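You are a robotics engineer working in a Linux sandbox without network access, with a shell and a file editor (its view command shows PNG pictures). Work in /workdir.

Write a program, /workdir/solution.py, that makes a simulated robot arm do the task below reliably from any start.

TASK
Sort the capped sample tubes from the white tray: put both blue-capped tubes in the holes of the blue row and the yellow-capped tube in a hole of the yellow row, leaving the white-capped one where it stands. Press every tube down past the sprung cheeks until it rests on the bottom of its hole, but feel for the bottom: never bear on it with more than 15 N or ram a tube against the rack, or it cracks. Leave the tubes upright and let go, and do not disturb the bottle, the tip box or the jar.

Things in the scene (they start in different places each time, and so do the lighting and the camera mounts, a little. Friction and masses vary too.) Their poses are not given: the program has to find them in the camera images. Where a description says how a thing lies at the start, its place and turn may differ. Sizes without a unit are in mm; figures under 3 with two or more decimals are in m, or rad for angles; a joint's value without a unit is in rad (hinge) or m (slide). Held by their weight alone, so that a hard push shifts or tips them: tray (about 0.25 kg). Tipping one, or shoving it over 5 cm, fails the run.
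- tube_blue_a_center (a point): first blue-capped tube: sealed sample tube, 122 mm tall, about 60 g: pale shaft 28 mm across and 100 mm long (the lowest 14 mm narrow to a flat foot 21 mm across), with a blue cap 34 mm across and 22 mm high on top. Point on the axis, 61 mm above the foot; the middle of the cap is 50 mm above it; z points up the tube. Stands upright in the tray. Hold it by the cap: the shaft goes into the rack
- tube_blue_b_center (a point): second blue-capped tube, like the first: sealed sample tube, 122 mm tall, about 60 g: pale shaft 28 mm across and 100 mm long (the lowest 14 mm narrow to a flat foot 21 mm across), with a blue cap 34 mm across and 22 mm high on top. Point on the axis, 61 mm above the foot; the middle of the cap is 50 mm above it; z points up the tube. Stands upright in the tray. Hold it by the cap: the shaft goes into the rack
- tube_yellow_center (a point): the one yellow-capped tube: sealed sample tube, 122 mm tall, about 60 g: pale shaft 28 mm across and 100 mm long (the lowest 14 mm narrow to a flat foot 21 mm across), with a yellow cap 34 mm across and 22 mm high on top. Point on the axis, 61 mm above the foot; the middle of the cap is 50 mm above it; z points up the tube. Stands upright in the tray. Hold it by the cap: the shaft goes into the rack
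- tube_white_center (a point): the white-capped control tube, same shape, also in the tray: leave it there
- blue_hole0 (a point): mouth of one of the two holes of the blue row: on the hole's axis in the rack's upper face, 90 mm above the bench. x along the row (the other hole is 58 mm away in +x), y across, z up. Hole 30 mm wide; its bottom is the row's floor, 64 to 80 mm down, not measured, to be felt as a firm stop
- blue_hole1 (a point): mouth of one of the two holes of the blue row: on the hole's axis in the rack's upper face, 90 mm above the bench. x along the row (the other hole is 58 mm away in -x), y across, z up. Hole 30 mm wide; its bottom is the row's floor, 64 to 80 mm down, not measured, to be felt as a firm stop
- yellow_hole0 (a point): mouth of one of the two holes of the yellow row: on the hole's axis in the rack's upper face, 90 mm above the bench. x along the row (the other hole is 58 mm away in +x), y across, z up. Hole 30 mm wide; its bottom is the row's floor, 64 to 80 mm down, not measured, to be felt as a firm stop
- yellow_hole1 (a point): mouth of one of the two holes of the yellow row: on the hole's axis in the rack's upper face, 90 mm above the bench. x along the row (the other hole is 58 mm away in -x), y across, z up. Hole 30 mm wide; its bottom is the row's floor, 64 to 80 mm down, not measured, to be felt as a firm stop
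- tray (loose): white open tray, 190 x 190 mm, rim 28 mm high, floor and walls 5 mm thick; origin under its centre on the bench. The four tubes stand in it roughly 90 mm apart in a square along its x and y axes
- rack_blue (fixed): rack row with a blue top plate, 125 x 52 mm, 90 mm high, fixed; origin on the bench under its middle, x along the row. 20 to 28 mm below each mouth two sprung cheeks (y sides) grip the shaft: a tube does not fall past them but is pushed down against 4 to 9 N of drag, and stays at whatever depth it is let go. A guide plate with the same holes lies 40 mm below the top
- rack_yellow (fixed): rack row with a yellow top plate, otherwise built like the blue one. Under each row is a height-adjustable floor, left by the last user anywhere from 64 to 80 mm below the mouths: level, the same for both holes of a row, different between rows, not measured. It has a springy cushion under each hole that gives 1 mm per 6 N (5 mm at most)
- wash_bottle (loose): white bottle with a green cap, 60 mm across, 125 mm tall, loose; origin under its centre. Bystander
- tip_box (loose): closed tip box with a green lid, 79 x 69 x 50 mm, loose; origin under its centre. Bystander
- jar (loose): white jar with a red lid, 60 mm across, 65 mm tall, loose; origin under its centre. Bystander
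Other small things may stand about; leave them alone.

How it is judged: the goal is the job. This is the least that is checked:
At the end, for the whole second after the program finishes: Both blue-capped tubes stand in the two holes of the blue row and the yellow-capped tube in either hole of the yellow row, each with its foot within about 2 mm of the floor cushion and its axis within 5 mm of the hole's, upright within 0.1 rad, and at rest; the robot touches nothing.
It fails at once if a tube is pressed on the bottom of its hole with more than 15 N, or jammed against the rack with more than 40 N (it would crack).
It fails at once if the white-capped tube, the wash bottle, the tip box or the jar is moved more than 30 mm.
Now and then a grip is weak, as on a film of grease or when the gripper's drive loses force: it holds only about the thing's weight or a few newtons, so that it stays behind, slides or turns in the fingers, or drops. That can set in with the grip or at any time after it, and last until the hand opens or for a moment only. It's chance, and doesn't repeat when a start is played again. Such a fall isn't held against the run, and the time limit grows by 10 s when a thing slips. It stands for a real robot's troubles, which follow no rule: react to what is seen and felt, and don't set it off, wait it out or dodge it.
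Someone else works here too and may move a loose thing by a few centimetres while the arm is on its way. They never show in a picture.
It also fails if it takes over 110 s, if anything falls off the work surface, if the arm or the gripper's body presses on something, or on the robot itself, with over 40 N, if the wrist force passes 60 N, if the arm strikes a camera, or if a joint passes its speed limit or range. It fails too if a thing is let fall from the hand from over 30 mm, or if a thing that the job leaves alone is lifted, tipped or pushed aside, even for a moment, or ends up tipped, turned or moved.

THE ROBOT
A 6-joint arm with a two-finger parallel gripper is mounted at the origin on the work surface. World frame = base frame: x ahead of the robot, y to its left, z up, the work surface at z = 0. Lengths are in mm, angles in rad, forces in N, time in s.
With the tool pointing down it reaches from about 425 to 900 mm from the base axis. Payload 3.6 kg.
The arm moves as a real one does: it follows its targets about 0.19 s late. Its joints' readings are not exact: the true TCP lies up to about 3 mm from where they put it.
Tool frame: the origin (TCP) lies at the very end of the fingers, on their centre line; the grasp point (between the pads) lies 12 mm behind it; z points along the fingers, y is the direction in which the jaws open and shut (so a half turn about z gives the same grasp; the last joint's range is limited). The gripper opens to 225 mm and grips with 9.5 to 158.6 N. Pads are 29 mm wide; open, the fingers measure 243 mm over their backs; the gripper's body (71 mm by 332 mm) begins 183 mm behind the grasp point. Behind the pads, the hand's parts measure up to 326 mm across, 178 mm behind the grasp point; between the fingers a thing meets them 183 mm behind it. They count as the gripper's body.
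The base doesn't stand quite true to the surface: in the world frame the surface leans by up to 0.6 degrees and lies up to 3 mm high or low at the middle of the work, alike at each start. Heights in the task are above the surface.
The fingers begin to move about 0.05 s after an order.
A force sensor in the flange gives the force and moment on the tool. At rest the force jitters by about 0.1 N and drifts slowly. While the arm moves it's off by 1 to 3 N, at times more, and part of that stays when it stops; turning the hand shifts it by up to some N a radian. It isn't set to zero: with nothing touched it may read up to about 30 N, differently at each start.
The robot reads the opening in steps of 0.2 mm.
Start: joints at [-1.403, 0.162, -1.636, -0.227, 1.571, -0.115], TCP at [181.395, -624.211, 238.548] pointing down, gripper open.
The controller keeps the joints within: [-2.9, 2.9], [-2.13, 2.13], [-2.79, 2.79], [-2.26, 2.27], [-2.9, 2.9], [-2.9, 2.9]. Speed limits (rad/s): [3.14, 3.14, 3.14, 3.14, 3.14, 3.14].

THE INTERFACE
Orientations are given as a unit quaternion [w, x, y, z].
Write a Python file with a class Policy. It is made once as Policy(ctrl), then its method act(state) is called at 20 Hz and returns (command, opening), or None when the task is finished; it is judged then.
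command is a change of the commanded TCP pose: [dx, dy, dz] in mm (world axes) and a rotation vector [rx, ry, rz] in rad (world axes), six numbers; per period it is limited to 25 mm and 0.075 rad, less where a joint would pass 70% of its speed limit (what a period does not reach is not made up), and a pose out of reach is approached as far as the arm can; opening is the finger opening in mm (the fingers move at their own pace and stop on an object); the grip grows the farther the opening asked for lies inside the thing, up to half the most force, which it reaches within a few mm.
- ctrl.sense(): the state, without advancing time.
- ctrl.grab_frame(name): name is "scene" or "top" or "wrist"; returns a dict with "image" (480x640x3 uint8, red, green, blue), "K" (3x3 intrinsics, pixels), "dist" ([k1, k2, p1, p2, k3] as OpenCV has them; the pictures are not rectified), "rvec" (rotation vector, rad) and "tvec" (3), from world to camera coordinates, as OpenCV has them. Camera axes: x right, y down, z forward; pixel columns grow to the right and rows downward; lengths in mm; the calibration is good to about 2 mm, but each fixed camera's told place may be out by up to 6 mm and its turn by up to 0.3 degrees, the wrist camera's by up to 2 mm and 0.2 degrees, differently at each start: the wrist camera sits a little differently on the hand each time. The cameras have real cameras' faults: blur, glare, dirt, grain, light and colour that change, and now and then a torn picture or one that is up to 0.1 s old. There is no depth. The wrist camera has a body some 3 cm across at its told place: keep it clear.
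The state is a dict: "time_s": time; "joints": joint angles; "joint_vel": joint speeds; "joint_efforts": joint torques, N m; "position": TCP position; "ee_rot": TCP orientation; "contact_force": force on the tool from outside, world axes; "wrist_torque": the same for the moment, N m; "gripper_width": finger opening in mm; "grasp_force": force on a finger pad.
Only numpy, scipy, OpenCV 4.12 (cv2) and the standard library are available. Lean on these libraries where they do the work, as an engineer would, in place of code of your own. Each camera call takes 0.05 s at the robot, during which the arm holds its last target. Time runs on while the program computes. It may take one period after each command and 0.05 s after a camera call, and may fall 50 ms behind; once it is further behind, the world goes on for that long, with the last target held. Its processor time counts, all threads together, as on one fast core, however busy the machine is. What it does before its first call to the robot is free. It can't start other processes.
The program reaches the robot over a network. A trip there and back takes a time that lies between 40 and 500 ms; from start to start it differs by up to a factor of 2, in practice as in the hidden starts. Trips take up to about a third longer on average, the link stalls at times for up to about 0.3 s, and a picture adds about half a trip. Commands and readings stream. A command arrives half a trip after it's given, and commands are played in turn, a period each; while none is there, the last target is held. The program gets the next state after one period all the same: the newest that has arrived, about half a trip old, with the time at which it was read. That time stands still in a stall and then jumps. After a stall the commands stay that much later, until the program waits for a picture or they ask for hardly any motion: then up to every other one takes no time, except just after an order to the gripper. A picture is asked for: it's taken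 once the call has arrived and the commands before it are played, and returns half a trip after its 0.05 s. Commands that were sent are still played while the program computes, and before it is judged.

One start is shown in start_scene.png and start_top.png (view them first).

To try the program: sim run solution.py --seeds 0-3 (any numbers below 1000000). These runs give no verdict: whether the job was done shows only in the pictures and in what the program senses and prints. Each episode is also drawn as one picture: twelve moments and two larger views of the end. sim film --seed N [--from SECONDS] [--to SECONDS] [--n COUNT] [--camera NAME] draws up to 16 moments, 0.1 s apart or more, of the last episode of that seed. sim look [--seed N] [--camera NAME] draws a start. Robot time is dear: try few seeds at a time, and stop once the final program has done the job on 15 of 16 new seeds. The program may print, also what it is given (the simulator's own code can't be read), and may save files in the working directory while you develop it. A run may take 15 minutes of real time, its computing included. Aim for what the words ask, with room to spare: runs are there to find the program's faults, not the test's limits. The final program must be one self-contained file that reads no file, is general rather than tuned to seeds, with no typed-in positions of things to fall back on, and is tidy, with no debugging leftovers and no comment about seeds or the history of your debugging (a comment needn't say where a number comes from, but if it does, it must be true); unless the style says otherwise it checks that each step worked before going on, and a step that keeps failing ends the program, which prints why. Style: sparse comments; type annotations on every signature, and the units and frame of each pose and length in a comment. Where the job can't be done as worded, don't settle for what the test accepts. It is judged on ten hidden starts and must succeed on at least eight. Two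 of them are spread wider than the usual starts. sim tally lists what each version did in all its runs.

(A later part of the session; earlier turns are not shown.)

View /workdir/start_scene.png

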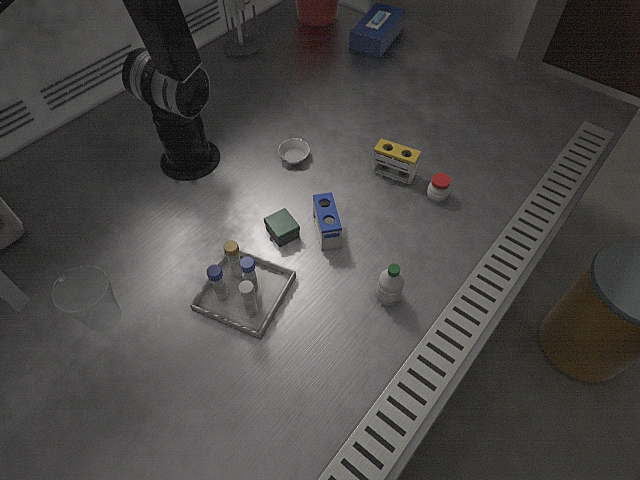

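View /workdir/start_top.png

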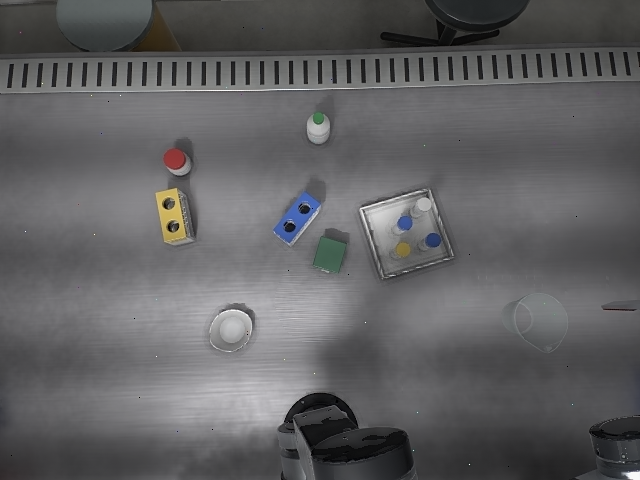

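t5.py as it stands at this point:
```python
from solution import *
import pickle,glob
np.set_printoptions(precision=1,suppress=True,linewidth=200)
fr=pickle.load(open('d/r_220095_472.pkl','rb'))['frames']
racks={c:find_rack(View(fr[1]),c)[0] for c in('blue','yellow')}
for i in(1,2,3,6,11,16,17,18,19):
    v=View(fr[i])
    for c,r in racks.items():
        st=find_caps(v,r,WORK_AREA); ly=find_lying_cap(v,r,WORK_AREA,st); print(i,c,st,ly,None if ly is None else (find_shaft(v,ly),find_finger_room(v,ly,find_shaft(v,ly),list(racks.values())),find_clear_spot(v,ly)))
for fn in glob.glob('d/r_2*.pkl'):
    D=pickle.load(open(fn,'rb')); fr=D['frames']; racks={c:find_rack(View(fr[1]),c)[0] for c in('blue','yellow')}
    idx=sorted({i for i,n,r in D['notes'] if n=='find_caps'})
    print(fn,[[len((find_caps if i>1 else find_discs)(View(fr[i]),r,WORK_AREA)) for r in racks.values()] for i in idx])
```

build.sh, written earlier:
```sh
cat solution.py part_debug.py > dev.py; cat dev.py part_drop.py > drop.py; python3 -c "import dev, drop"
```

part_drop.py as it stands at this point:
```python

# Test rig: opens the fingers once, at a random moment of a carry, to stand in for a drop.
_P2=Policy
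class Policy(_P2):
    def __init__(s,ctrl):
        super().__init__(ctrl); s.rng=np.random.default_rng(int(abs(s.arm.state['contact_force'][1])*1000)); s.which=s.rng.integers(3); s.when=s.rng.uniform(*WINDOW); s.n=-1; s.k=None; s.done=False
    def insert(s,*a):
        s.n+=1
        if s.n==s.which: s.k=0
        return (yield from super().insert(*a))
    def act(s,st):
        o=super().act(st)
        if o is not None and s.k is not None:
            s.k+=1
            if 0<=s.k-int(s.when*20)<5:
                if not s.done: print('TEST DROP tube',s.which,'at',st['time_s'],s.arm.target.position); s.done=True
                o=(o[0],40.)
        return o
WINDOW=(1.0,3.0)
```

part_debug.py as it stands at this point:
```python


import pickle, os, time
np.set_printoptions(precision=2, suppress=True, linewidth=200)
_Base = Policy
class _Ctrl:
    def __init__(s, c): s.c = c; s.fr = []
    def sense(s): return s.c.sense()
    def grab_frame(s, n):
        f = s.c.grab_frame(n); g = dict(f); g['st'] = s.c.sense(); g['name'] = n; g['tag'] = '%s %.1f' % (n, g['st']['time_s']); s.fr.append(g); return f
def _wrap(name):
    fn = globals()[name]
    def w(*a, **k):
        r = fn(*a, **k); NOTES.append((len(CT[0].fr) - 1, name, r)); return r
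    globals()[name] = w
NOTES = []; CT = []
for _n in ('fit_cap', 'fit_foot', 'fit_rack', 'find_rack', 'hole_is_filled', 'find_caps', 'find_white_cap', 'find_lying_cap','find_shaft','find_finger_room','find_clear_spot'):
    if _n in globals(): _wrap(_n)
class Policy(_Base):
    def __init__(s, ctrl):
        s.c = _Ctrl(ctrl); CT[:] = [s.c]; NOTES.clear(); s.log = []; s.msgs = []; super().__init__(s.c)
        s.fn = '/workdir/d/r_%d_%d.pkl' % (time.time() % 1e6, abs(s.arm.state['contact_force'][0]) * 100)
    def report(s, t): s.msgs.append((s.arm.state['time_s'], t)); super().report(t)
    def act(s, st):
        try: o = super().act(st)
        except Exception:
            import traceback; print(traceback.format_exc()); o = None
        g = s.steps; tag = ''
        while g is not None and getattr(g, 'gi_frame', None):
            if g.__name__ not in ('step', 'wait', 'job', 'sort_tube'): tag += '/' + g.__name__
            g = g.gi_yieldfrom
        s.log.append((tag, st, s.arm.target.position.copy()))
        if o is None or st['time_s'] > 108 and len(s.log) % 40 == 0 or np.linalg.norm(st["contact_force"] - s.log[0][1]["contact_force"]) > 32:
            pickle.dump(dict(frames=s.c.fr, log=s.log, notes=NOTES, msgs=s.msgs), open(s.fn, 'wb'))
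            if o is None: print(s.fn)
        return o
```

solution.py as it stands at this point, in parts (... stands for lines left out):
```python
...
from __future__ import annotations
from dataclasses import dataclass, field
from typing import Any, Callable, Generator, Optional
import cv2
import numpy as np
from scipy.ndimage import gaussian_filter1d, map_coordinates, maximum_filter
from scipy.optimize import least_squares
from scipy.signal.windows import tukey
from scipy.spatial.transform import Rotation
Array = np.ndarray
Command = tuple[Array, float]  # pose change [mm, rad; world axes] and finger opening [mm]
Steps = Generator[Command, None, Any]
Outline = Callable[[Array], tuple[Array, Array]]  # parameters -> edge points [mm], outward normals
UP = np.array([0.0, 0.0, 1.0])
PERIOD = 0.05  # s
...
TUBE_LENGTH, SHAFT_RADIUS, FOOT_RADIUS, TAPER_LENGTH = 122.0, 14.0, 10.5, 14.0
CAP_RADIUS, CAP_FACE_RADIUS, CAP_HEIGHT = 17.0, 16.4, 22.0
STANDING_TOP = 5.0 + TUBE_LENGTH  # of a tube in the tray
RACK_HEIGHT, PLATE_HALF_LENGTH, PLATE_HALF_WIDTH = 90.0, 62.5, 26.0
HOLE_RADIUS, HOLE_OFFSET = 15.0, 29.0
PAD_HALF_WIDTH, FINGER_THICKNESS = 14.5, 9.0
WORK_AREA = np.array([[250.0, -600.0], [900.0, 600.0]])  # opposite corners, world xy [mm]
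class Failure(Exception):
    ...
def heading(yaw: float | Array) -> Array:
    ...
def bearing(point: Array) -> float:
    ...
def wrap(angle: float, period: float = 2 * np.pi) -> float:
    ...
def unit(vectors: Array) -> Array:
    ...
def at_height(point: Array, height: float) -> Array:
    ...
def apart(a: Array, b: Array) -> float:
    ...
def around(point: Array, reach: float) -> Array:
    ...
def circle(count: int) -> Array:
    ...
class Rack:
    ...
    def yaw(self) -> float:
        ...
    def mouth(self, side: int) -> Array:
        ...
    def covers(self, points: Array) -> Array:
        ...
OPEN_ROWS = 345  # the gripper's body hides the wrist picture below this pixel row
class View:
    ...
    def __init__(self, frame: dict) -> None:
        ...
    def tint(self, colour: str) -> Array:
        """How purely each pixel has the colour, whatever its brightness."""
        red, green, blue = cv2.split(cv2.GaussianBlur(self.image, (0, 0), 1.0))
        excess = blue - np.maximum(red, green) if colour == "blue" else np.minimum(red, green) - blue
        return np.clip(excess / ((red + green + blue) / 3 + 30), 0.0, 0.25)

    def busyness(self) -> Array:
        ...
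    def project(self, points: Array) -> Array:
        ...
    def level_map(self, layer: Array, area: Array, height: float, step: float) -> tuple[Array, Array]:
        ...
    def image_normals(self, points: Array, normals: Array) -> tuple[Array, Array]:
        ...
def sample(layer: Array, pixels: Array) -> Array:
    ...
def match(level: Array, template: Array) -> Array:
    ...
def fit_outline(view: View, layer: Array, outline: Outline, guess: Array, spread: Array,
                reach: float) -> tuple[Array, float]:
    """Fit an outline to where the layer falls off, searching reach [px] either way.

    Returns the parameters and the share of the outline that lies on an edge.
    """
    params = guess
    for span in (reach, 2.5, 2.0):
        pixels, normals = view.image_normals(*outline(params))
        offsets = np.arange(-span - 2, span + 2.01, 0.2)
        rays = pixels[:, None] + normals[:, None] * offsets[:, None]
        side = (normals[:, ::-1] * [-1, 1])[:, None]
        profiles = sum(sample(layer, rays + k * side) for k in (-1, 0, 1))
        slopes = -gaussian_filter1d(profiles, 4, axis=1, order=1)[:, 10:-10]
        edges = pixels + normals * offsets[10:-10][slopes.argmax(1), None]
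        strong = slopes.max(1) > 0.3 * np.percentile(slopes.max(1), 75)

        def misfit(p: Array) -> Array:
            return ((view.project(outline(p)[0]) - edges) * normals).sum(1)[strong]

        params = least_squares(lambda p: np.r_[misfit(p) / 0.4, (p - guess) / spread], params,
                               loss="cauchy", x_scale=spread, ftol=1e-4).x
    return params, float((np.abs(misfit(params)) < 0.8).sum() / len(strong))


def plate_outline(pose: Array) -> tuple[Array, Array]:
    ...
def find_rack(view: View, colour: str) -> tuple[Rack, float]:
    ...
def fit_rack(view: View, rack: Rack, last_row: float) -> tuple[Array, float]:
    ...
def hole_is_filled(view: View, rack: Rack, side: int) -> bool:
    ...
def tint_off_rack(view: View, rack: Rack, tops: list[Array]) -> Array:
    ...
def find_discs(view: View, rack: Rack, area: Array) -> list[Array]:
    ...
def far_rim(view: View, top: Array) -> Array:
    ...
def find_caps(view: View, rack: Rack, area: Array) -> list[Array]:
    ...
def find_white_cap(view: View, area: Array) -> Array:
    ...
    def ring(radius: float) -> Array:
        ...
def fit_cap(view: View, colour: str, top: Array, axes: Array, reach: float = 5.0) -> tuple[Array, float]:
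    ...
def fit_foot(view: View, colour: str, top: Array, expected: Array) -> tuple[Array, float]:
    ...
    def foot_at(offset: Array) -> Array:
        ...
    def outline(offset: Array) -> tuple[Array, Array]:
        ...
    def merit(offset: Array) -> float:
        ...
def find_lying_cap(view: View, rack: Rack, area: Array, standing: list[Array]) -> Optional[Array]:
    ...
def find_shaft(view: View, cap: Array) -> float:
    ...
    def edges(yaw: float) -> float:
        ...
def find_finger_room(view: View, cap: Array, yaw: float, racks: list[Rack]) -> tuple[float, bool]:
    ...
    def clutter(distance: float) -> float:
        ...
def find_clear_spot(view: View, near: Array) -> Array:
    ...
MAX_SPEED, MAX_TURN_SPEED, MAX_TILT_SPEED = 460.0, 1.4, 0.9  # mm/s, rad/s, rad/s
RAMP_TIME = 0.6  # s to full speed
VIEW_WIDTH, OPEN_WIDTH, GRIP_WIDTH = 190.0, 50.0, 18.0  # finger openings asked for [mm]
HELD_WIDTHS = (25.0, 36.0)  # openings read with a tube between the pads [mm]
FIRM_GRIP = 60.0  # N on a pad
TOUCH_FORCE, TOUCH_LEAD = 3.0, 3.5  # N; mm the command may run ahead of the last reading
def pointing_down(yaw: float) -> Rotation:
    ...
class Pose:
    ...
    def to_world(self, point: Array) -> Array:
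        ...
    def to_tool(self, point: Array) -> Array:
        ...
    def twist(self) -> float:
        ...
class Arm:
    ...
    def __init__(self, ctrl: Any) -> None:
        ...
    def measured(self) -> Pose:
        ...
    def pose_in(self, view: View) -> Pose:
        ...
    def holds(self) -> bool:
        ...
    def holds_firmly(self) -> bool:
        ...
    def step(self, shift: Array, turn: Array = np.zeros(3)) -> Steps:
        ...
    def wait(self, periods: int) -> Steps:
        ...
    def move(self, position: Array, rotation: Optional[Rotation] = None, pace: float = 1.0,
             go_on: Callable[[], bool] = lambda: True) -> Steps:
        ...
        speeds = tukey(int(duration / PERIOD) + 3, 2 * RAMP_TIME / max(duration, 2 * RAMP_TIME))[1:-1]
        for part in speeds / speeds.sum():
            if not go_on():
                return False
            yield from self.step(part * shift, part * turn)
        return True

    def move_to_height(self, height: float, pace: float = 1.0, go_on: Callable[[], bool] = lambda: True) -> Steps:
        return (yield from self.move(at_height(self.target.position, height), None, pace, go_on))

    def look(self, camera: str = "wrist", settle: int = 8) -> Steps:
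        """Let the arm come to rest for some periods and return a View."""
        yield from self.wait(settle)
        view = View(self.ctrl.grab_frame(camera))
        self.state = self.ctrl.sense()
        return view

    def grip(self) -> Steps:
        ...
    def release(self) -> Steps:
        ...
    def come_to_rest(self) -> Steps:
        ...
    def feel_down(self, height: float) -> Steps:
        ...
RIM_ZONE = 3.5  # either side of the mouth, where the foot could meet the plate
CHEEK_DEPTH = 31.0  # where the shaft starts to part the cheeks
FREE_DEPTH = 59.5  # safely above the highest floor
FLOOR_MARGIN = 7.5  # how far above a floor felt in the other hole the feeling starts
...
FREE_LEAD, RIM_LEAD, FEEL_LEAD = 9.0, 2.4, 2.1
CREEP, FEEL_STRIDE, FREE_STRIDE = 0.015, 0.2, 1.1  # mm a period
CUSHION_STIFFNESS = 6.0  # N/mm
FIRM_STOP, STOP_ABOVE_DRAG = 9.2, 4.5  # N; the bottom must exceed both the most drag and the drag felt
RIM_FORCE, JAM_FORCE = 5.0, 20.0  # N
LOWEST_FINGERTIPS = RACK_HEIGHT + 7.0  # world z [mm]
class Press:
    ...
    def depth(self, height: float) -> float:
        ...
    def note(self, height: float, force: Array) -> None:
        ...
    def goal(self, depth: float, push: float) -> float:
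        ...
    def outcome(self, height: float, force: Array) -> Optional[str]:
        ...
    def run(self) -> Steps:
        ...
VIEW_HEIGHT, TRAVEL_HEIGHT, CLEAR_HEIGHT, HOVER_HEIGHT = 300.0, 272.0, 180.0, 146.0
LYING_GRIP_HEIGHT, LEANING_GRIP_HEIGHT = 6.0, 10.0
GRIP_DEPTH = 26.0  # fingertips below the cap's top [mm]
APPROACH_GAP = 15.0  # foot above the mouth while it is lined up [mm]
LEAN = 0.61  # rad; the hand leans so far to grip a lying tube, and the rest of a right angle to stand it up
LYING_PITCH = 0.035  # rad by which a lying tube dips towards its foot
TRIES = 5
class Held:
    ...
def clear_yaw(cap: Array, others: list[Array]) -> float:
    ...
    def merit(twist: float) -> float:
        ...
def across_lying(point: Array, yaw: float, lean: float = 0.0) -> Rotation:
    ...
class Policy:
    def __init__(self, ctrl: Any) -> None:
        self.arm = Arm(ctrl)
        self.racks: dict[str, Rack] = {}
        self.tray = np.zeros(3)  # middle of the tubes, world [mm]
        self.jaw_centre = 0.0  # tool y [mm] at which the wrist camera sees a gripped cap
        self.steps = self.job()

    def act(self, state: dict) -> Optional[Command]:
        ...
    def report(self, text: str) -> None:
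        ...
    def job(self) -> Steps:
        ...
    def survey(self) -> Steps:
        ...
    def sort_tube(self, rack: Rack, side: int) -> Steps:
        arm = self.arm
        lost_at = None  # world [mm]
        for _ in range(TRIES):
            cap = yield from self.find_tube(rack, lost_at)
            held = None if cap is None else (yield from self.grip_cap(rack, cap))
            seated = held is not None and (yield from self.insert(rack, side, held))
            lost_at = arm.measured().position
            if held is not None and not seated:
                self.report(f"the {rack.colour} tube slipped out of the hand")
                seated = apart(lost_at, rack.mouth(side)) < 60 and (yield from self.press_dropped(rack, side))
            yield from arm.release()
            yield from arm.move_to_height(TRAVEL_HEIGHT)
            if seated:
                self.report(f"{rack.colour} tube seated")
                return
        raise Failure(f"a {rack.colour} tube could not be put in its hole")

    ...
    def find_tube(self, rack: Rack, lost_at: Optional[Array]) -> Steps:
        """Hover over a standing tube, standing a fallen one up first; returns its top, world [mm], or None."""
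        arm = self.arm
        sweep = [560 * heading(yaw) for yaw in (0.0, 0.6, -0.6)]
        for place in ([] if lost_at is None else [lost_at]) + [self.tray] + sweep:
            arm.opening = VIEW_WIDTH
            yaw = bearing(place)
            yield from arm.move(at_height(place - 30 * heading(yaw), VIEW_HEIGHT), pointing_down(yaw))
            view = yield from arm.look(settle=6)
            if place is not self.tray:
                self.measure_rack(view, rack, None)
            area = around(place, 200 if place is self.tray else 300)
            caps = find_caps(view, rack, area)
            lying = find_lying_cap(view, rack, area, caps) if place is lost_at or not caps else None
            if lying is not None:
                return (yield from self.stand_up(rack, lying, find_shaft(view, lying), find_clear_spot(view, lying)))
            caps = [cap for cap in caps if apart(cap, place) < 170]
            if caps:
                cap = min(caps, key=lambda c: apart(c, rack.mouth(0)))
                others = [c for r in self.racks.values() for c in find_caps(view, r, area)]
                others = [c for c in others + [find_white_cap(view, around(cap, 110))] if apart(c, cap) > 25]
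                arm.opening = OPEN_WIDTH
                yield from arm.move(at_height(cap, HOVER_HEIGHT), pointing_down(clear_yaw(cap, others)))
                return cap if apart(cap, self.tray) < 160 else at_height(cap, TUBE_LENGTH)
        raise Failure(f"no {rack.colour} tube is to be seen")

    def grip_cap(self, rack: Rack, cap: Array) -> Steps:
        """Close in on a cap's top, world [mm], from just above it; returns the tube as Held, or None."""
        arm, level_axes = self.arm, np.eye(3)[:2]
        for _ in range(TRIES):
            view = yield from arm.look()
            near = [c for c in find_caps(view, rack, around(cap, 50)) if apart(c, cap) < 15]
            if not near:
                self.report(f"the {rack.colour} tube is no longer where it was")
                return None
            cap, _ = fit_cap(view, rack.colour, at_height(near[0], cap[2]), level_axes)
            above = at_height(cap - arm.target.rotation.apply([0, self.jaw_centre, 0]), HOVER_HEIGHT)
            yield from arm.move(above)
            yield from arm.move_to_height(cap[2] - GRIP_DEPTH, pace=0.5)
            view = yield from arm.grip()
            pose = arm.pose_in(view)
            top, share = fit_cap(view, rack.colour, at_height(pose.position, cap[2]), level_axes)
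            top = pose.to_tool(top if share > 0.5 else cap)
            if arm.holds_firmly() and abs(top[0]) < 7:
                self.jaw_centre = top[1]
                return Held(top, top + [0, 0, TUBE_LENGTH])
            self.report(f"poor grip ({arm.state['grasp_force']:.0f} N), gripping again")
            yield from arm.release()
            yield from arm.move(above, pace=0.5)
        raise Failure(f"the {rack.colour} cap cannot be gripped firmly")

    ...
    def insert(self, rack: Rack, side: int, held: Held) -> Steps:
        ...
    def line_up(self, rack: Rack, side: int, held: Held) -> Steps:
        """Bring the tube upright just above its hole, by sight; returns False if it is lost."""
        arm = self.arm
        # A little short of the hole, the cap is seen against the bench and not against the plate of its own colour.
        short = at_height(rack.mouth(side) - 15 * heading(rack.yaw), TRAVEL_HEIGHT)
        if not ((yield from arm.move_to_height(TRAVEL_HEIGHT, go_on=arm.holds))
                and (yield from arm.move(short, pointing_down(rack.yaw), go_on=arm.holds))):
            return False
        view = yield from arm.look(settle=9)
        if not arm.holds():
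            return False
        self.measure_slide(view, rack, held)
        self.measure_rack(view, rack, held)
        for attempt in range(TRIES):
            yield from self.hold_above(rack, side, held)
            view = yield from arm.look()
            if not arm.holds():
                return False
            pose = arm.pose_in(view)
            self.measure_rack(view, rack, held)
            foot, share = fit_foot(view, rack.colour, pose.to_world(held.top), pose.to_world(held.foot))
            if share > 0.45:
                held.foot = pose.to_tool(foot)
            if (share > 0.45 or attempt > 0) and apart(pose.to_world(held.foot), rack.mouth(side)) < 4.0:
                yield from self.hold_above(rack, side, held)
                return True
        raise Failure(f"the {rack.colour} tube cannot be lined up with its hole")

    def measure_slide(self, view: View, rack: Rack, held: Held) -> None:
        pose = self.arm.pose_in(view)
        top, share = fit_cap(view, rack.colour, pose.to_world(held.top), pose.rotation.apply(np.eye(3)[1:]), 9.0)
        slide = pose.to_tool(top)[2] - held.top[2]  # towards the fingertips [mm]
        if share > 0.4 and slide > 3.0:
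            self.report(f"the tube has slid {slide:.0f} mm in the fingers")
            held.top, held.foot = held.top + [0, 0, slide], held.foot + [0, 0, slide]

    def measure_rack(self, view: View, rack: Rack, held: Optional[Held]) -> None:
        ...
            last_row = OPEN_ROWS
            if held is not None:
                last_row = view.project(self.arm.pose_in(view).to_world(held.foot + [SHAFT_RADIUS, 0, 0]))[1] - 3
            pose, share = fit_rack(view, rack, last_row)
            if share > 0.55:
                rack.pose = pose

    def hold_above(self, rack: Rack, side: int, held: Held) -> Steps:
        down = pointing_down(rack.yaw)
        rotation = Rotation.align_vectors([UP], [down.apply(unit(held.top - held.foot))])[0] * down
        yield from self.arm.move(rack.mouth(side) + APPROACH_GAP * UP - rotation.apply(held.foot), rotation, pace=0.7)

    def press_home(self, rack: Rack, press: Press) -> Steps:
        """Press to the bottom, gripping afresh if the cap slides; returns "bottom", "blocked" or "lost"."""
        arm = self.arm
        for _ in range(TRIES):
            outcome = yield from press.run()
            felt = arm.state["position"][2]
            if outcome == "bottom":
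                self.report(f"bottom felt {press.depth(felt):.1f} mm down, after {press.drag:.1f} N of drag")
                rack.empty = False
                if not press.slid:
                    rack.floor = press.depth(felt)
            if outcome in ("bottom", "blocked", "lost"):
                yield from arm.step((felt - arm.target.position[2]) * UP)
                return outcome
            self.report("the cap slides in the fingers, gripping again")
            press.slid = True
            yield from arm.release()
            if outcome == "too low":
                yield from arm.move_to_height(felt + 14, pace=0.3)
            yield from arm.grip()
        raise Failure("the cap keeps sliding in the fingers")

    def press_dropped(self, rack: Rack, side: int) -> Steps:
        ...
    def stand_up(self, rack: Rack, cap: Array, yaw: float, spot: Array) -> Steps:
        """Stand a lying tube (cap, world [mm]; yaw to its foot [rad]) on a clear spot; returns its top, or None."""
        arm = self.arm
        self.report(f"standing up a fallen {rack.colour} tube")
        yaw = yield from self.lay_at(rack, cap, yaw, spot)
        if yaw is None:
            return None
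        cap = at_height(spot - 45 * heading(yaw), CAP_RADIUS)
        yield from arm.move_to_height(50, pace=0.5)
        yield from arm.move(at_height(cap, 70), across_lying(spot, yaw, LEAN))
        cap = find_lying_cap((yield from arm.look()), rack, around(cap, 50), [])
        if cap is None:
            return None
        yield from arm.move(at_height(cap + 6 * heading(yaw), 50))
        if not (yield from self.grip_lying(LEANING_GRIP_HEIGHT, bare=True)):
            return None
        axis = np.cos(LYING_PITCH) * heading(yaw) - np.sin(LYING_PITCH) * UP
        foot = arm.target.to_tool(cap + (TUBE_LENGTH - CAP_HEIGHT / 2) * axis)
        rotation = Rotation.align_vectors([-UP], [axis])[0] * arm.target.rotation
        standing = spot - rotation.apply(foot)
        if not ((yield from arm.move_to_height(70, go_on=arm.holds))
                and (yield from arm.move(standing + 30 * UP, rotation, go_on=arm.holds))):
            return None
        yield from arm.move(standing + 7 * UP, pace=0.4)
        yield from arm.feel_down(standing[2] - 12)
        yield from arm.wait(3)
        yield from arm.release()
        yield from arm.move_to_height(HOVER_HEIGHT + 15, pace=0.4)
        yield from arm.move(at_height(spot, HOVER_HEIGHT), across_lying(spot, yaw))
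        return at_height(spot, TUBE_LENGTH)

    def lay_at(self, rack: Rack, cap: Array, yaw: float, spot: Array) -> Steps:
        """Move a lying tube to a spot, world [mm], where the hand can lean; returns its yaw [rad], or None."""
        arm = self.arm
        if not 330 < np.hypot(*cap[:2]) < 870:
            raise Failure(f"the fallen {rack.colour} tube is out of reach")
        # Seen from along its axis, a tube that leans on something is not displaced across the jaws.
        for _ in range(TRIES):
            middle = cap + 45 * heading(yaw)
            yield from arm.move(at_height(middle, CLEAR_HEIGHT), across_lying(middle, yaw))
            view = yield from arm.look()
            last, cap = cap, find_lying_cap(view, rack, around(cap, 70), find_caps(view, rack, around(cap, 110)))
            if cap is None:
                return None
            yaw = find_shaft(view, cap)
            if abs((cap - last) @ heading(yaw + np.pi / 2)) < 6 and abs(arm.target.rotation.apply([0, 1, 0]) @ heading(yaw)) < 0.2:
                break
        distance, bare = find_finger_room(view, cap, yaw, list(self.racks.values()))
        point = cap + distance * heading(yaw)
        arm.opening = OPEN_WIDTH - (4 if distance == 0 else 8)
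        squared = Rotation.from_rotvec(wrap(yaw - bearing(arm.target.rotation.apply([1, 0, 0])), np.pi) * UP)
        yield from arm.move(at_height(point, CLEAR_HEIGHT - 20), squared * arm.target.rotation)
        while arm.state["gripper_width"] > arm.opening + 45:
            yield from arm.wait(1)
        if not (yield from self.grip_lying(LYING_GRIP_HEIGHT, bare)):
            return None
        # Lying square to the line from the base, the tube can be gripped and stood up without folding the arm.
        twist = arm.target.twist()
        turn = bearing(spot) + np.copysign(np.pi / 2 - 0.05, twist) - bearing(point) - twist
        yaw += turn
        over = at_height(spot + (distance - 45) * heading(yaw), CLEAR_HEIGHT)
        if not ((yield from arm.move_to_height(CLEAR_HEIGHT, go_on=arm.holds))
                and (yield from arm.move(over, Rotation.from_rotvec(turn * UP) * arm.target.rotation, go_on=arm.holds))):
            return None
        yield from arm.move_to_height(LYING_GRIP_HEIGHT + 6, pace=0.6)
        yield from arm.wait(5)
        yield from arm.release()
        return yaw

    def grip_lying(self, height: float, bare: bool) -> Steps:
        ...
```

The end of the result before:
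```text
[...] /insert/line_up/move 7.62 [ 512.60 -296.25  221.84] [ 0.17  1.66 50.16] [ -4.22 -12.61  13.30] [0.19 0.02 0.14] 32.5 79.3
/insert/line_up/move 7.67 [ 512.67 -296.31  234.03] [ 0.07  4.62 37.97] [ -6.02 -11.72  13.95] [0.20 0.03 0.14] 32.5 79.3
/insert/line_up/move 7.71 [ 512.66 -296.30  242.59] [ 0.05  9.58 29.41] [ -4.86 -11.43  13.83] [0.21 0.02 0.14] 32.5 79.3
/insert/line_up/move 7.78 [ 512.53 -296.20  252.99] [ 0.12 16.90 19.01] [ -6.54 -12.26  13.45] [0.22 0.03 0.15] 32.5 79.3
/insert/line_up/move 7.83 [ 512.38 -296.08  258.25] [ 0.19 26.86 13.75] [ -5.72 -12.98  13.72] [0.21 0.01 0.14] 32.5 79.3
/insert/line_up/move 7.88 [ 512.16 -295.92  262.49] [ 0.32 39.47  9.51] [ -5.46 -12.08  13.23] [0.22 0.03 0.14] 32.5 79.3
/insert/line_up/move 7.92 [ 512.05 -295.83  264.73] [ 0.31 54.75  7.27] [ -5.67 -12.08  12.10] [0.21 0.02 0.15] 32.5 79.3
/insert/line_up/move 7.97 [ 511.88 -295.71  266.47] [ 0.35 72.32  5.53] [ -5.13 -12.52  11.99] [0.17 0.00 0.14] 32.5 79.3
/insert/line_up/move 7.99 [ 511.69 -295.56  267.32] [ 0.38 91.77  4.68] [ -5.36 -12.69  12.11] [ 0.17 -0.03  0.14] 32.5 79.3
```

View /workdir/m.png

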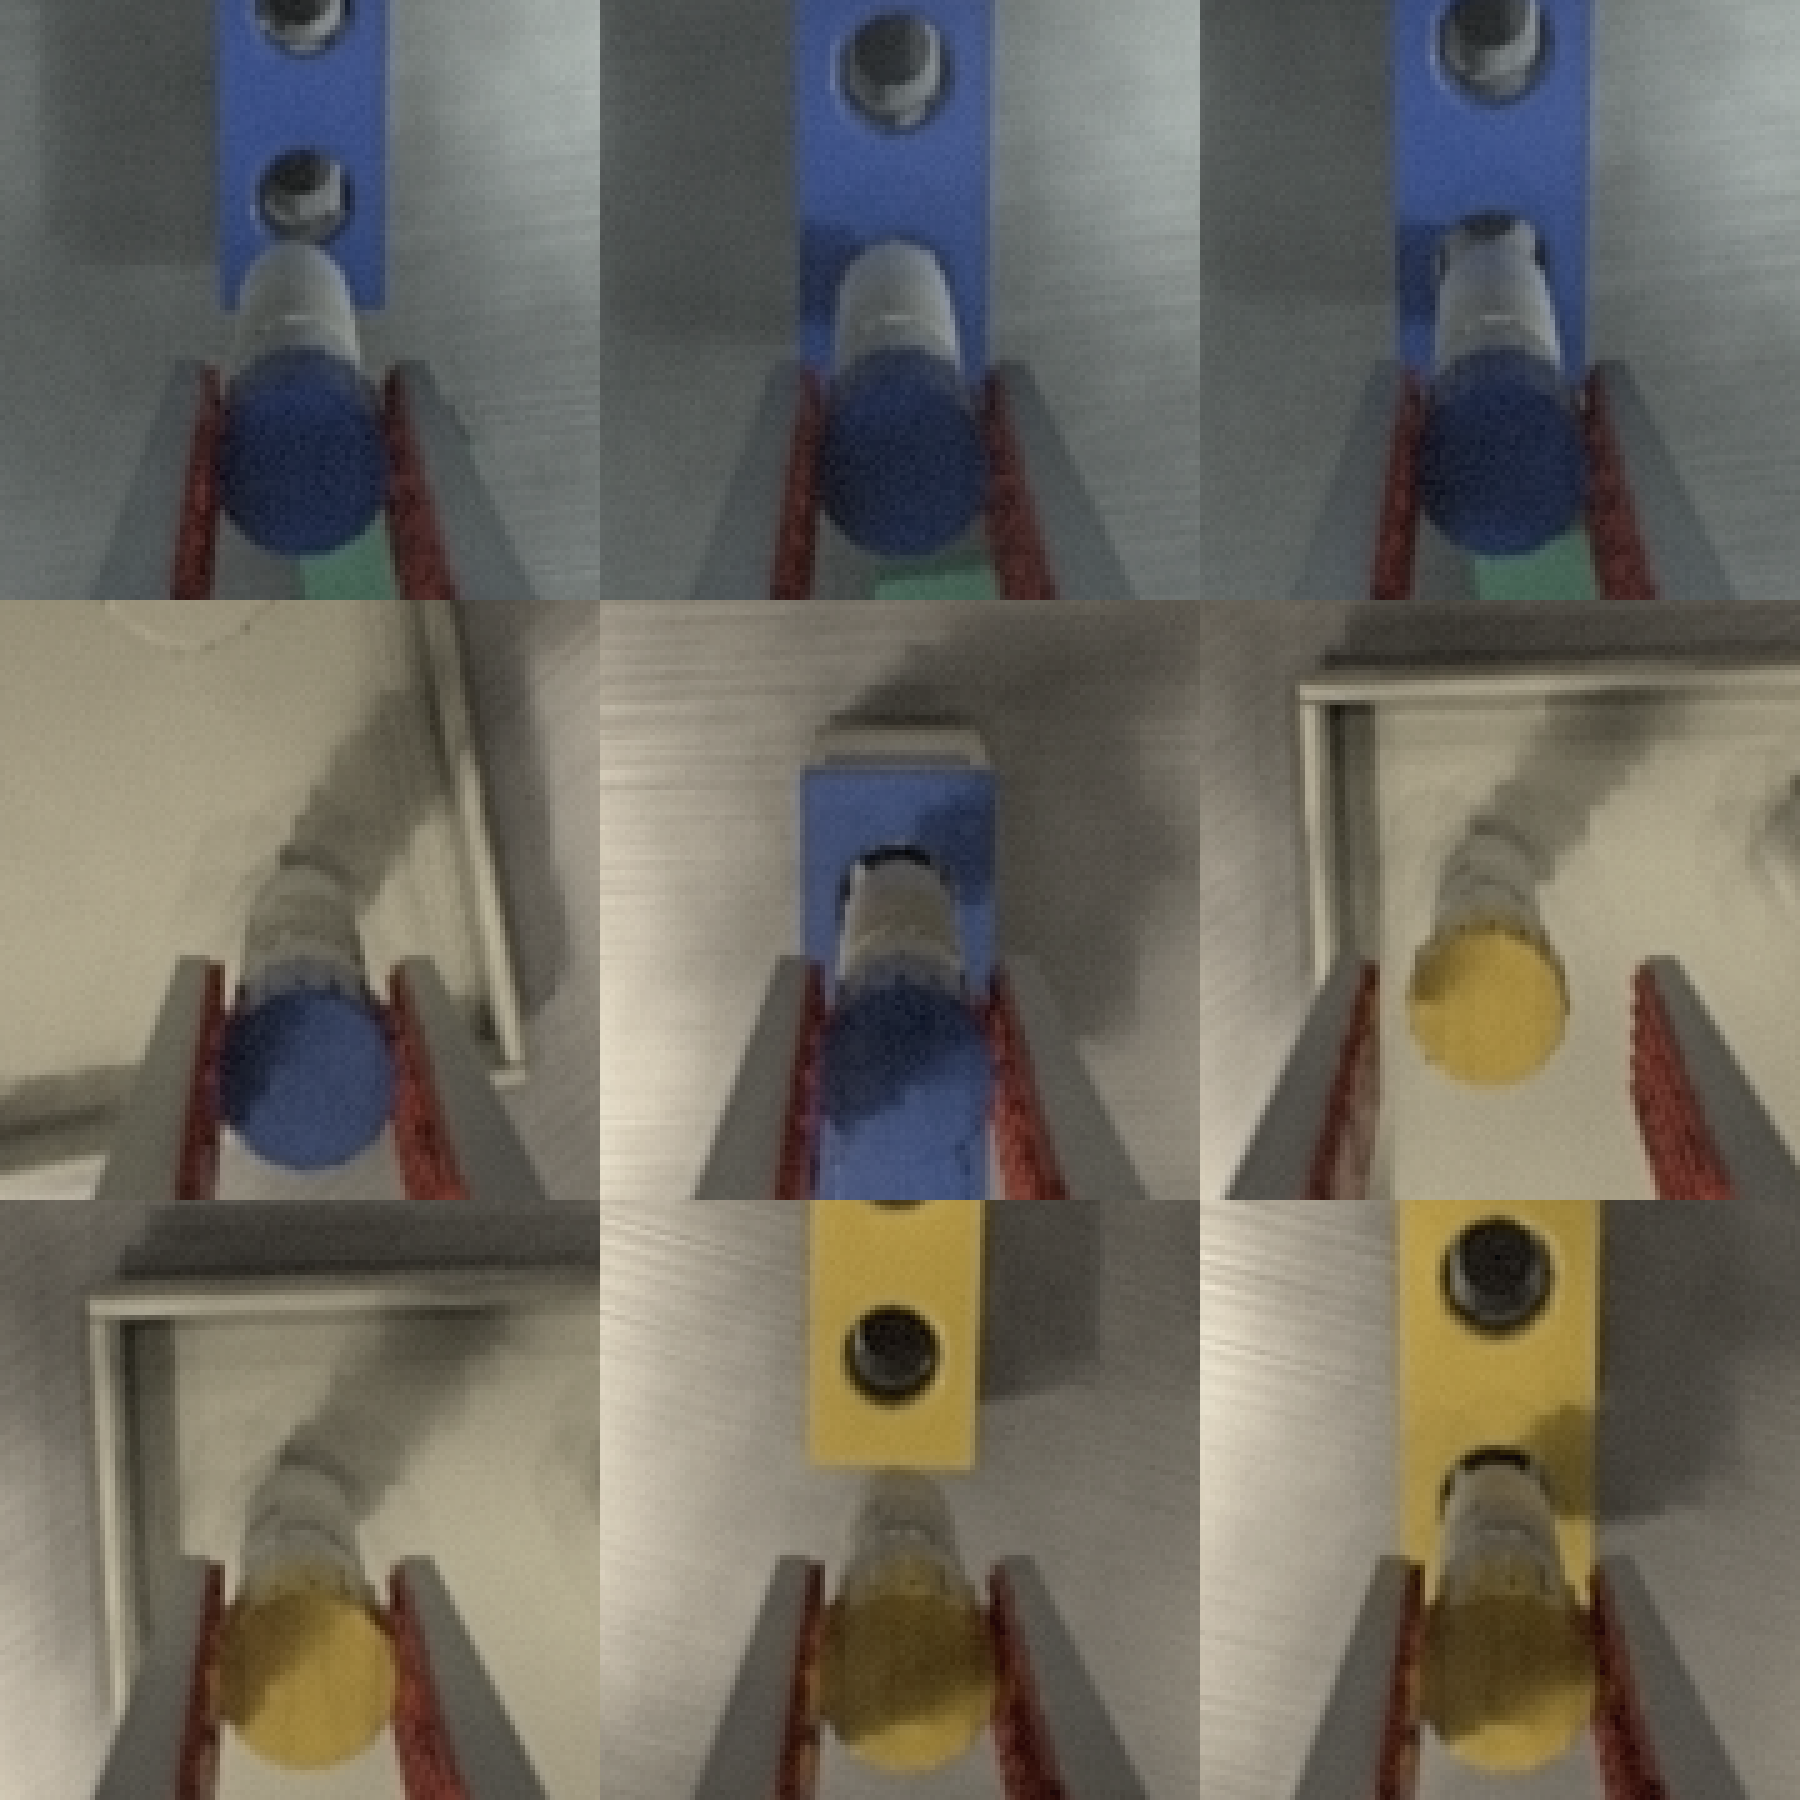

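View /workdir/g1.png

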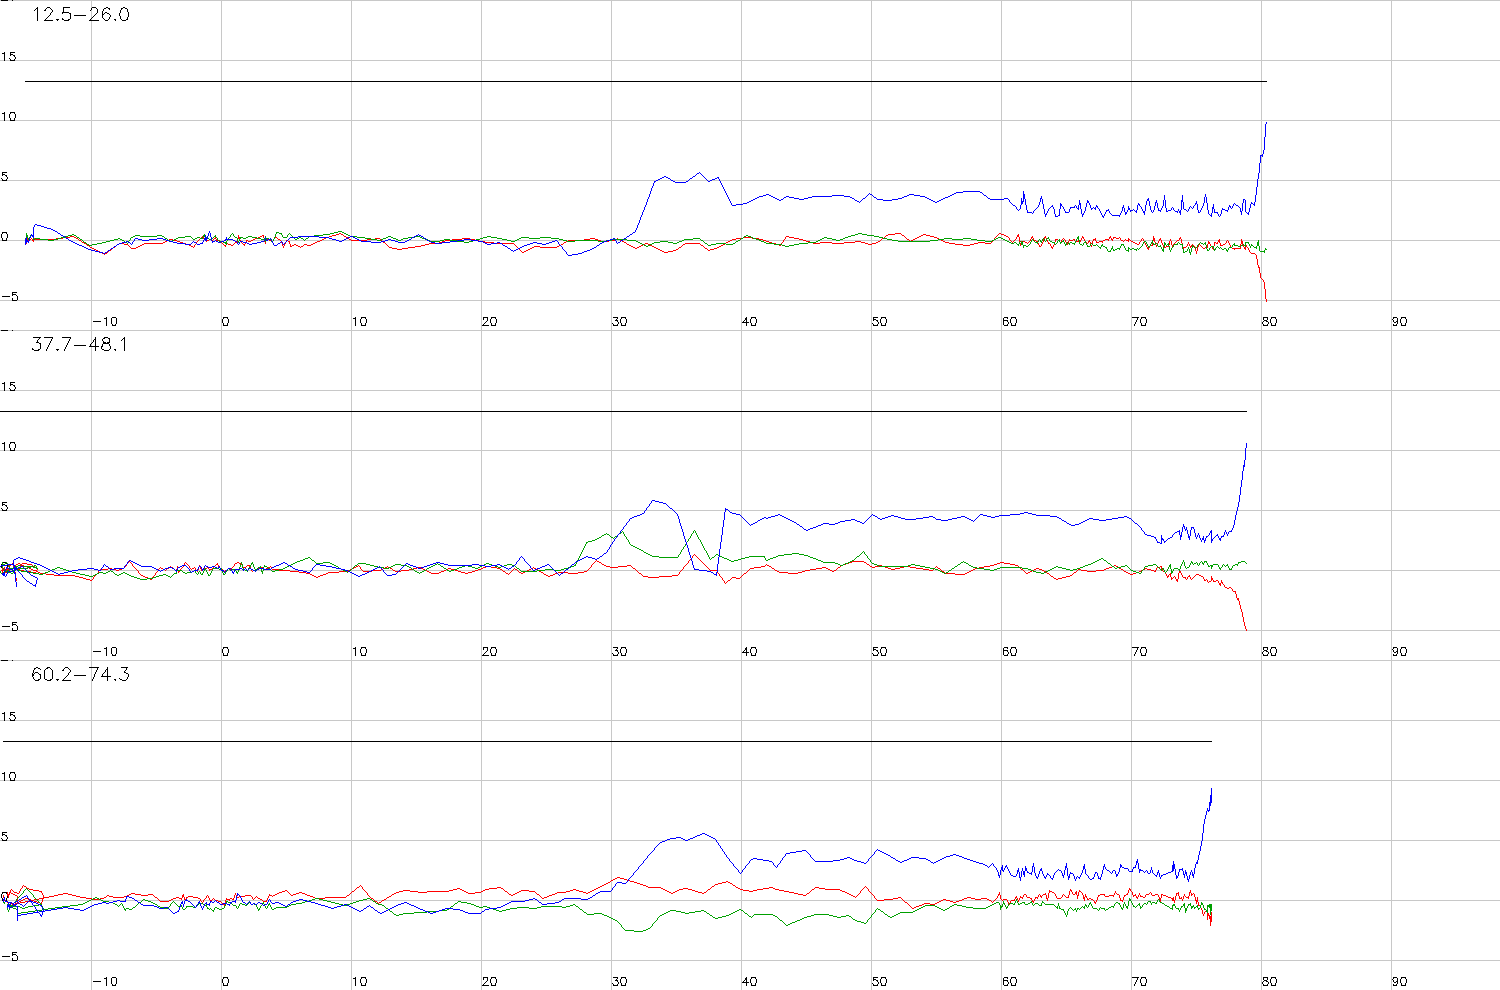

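```bash
cd /workdir; python3 - <<'E'
s=open('solution.py').read()
def rep(a,b):
    global s
    assert s.count(a)>=1,a
    s=s.replace(a,b)
rep('''        excess = blue - np.maximum(red, green) if colour == "blue" else np.minimum(red, green) - blue
''','''        if colour == "blue":
            excess = blue - np.maximum(red, green)
        else:
            excess = np.minimum(red, green) - blue - 0.4 * np.abs(red - green)
''')
rep("> 0.3 * np.percentile","> 0.2 * np.percentile")
a=s.index("        for attempt in range(TRIES):\n            yield from self.hold_above"); b=s.index("    def measure_slide")
s=s[:a]+'''        # A little beyond the hole, the shaft hides it and its tip is seen against solid plate.
        for attempt in range(TRIES):
            beyond = rack.mouth(side) + 14 * heading(rack.yaw)
            yield from self.hold_above(beyond, rack.yaw, held)
            view = yield from arm.look()
            if not arm.holds():
                return False
            pose = arm.pose_in(view)
            self.measure_rack(view, rack, held)
            foot, share = fit_foot(view, rack.colour, pose.to_world(held.top), pose.to_world(held.foot))
            if share > 0.5:
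                held.foot = pose.to_tool(foot)
            aim = rack.mouth(side) + 14 * heading(rack.yaw)
            if (share > 0.5 or attempt > 0) and apart(pose.to_world(held.foot), aim) < 4.0:
                yield from self.hold_above(rack.mouth(side), rack.yaw, held)
                return True
        raise Failure(f"the {rack.colour} tube cannot be lined up with its hole")

'''+s[b:]
rep('''        for attempt in range(TRIES):
            beyond = rack.mouth(side) + 14 * heading(rack.yaw)
            yield from self.hold_above(beyond, rack.yaw, held)''','''        beyond = 14 * heading(rack.yaw)
        for attempt in range(TRIES):
            yield from self.hold_above(rack.mouth(side) + beyond, rack.yaw, held)''')
rep('''            aim = rack.mouth(side) + 14 * heading(rack.yaw)
''','')
rep("pose.to_world(held.foot), aim)","pose.to_world(held.foot), rack.mouth(side) + beyond)")
a=s.index("    def hold_above"); b=s.index("    def press_home")
s=s[:a]+'''    def hold_above(self, point: Array, yaw: float, held: Held) -> Steps:
        """Hold the tube upright with its foot just above a world point [mm], the hand at yaw [rad]."""
        down = pointing_down(yaw)
        rotation = Rotation.align_vectors([UP], [down.apply(unit(held.top - held.foot))])[0] * down
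        yield from self.arm.move(point + APPROACH_GAP * UP - rotation.apply(held.foot), rotation, pace=0.7)

'''+s[b:]
rep('''    def look(self''','''    def lift(self, height: float) -> Steps:
        """Raise a held tube to a world height [mm], gently at first; returns False if it is lost."""
        return ((yield from self.move(self.target.position + 5 * UP, pace=0.3, go_on=self.holds))
                and (yield from self.move(at_height(self.target.position, height), go_on=self.holds)))

    def look(self''')
rep('''    def move_to_height(self, height: float, pace: float = 1.0, go_on: Callable[[], bool] = lambda: True) -> Steps:
        return (yield from self.move(at_height(self.target.position, height), None, pace, go_on))''','''    def move_to_height(self, height: float, pace: float = 1.0) -> Steps:
        """Move the TCP straight up or down to a world height [mm]."""
        yield from self.move(at_height(self.target.position, height), pace=pace)''')
rep("arm.move_to_height(TRAVEL_HEIGHT, go_on=arm.holds)","arm.lift(TRAVEL_HEIGHT)")
rep("arm.move_to_height(70, go_on=arm.holds)","arm.lift(70)")
rep("arm.move_to_height(CLEAR_HEIGHT, go_on=arm.holds)","arm.lift(CLEAR_HEIGHT)")
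rep("near = [c for c in find_caps(view, rack, around(cap, 50))","near = [c for c in find_discs(view, rack, around(cap, 50))")
rep('''            lying = find_lying_cap(view, rack, area, caps) if place is lost_at or not caps else None
            if lying is not None:
                return (yield from self.stand_up(rack, lying, find_shaft(view, lying), find_clear_spot(view, lying)))
''','''            if not self.dropped:
                caps = caps or find_discs(view, rack, area)
            elif place is lost_at or not caps:
                lying = find_lying_cap(view, rack, area, caps)
                if lying is not None:
                    spot = find_clear_spot(view, lying)
                    return (yield from self.stand_up(rack, lying, find_shaft(view, lying), spot))
''')
rep('''        self.steps = self.job()''','''        self.dropped = False  # whether any tube may be lying about
        self.steps = self.job()''')
rep('''slipped out of the hand")
''','''slipped out of the hand")
                self.dropped = True
''')
rep('''            yield from arm.release()
            yield from arm.move(above, pace=0.5)
''','''            missed = not arm.holds()
            yield from arm.release()
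            yield from arm.move(above, pace=0.5)
            if missed:
                self.dropped = True
                return None
''')
rep("others = [c for r in self.racks.values() for c in find_caps(view, r, area)]","others = [c for r in self.racks.values() for c in find_discs(view, r, area)]")
open('solution.py','w').write(s)
E
cat > part_hole.py <<'E'

# Test rig: opens the fingers once while the foot is at the mouth of its hole.
_P2=Policy
class Policy(_P2):
    k=None; n=0; fired=False
    def press_home(s,rack,press):
        s.n+=1; s.press=press if s.n==2 else None
        return (yield from super().press_home(rack,press))
    press=None
    def act(s,st):
        o=super().act(st)
        if s.press is not None and s.k is None and s.press.depth(st['position'][2])>-3: s.k=0; print('TEST DROP in hole',st['time_s'])
        if o is not None and s.k is not None:
            s.k+=1
            if s.k<7: o=(o[0],40.)
        return o
E
echo 'cat dev.py part_hole.py > hole.py' >> build.sh; sed -i 's/WINDOW=(1.0,3.0)/WINDOW=(1.8,4.2)/' part_drop.py; sed -i "s/'find_caps',/'find_caps','find_discs',/" part_debug.py; sh build.sh; python3 t5.py | tail -17; sim run hole.py --seeds 22; sim run drop.py --seeds 23-25
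```

```text
d/r_221152_625.pkl [[2, 1], [2, 1], [1, 1], [1, 1], [1, 1], [0, 1], [0, 1]]
d/r_221235_731.pkl [[2, 1], [2, 1], [1, 1], [1, 1], [0, 1], [0, 1]]
d/r_221152_1464.pkl [[2, 1], [2, 1], [1, 1], [1, 1], [0, 1], [0, 1]]
d/r_219831_314.pkl [[2, 1], [2, 1], [2, 1], [1, 1], [1, 1], [0, 1], [0, 1], [0, 1]]
d/r_220893_725.pkl [[2, 1], [2, 1], [2, 1], [2, 1], [1, 1], [1, 1], [1, 0], [1, 1], [1, 0], [0, 1], [0, 1]]
d/r_219668_250.pkl [[2, 1], [2, 1], [2, 0], [1, 1], [1, 1], [0, 1], [0, 1]]
d/r_219903_877.pkl [[2, 1], [2, 1], [2, 0], [1, 1], [1, 1], [0, 1], [0, 1]]
d/r_220095_472.pkl [[2, 1], [2, 1], [2, 1], [1, 1], [1, 1], [1, 0], [1, 0]]
d/r_220893_249.pkl [[2, 1], [2, 1], [2, 0], [1, 1], [1, 0], [1, 1], [1, 1], [0, 1], [0, 0], [0, 0], [0, 1], [0, 0], [0, 1], [0, 0], [0, 0], [0, 1], [0, 0], [0, 0], [0, 1], [0, 0]]
d/r_221229_1249.pkl [[2, 1], [2, 1], [1, 1], [1, 1], [0, 1], [0, 1]]
d/r_221152_648.pkl [[2, 1], [2, 1], [1, 1], [1, 1], [0, 1], [0, 1]]
d/r_219831_581.pkl [[2, 1], [2, 1], [1, 1], [1, 1], [1, 1], [0, 1], [0, 1]]
d/r_219830_578.pkl [[2, 1], [2, 1], [2, 0], [1, 1], [1, 1], [0, 1], [0, 1]]
d/r_220893_293.pkl [[2, 1], [2, 1], [2, 1], [1, 1], [1, 0], [0, 1], [0, 1], [0, 0], [0, 0], [0, 1]]
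d/r_219831_26.pkl [[2, 1], [2, 1], [2, 1], [1, 1], [1, 0], [1, 0], [0, 1], [0, 1]]
d/r_219668_1330.pkl [[2, 1], [2, 1], [1, 0], [1, 1], [1, 1], [0, 1], [0, 1]]
d/r_221152_480.pkl [[2, 1], [2, 1], [1, 1], [1, 1], [0, 1], [0, 1]]
seed 22: ran (96.19 s, 0.15 s of it while the program computed)
  peaks (forces smoothed over 0.04 s; joint_speed as a share of its limit): {'wrist_N': 19.43, 'joint_speed': 0.32}
  printed:
      6.3 s  poor grip (9 N), gripping again
     28.5 s  bottom felt 81.6 mm down, after 3.1 N of drag
     29.9 s  blue tube seated
    TEST DROP in hole 42.525
     42.9 s  the blue tube slipped out of the hand
     47.5 s  the cap slides in the fingers, gripping again
     60.3 s  bottom felt 94.1 mm down, after 3.0 N of drag
     61.6 s  blue tube seated
     77.6 s  the cap slides in the fingers, gripping again
     93.4 s  bottom felt 81.2 mm down, after 9.3 N of drag
     94.7 s  yellow tube seated
     94.7 s  all three tubes are seated
    /workdir/d/r_221406_479.pkl
seed 22 drawn, picture: /workdir/pics/film_23_22.png
1 run
seed 23: ran (109.32 s, 0.36 s of it while the program computed)
  peaks (forces smoothed over 0.04 s; joint_speed as a share of its limit): {'wrist_N': 17.42, 'joint_speed': 0.41}
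  printed:
    TEST DROP tube 0 at 9.0833 [414.66 308.05 272.  ]
     10.2 s  the blue tube slipped out of the hand
     13.5 s  standing up a fallen blue tube
     58.4 s  bottom felt 67.7 mm down, after 2.8 N of drag
     59.6 s  blue tube seated
     81.4 s  bottom felt 70.8 mm down, after 3.5 N of drag
     82.7 s  blue tube seated
    106.5 s  bottom felt 75.8 mm down, after 3.4 N of drag
    107.8 s  yellow tube seated
    107.8 s  all three tubes are seated
    /workdir/d/r_221532_1520.pkl
seed 24: ran (48.46 s, 0.28 s of it while the program computed)
  peaks (forces smoothed over 0.04 s; joint_speed as a share of its limit): {'wrist_N': 53.55, 'joint_speed': 0.32}
  printed:
     25.0 s  bottom felt 77.6 mm down, after 3.3 N of drag
     26.3 s  blue tube seated
    TEST DROP tube 1 at 35.9417 [617.71  77.16 201.94]
     39.2 s  the tube is blocked, lining it up again
     47.0 s  stopped: the blue tube cannot be lined up with its hole
    /workdir/d/r_221531_207.pkl
seed 25: stopped at 120.01 s: out of time (120.01 s, 0.65 s of it while the program computed)
  peaks (forces smoothed over 0.04 s; joint_speed as a share of its limit): {'wrist_N': 20.38, 'joint_speed': 0.43}
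  printed:
    TEST DROP tube 0 at 9.6833 [506.38 170.26 272.  ]
     10.1 s  the blue tube slipped out of the hand
     12.6 s  standing up a fallen blue tube
     40.3 s  the blue tube is no longer where it was
     43.5 s  standing up a fallen blue tube
     79.6 s  the tube has slid 4 mm in the fingers
     94.1 s  bottom felt 72.0 mm down, after 2.6 N of drag
     95.4 s  blue tube seated
    101.1 s  poor grip (14 N), gripping again
seed 23 drawn, picture: /workdir/pics/film_26_23.png
seed 24 drawn, picture: /workdir/pics/film_26_24.png
seed 25 drawn, picture: /workdir/pics/film_26_25.png
3 run
```

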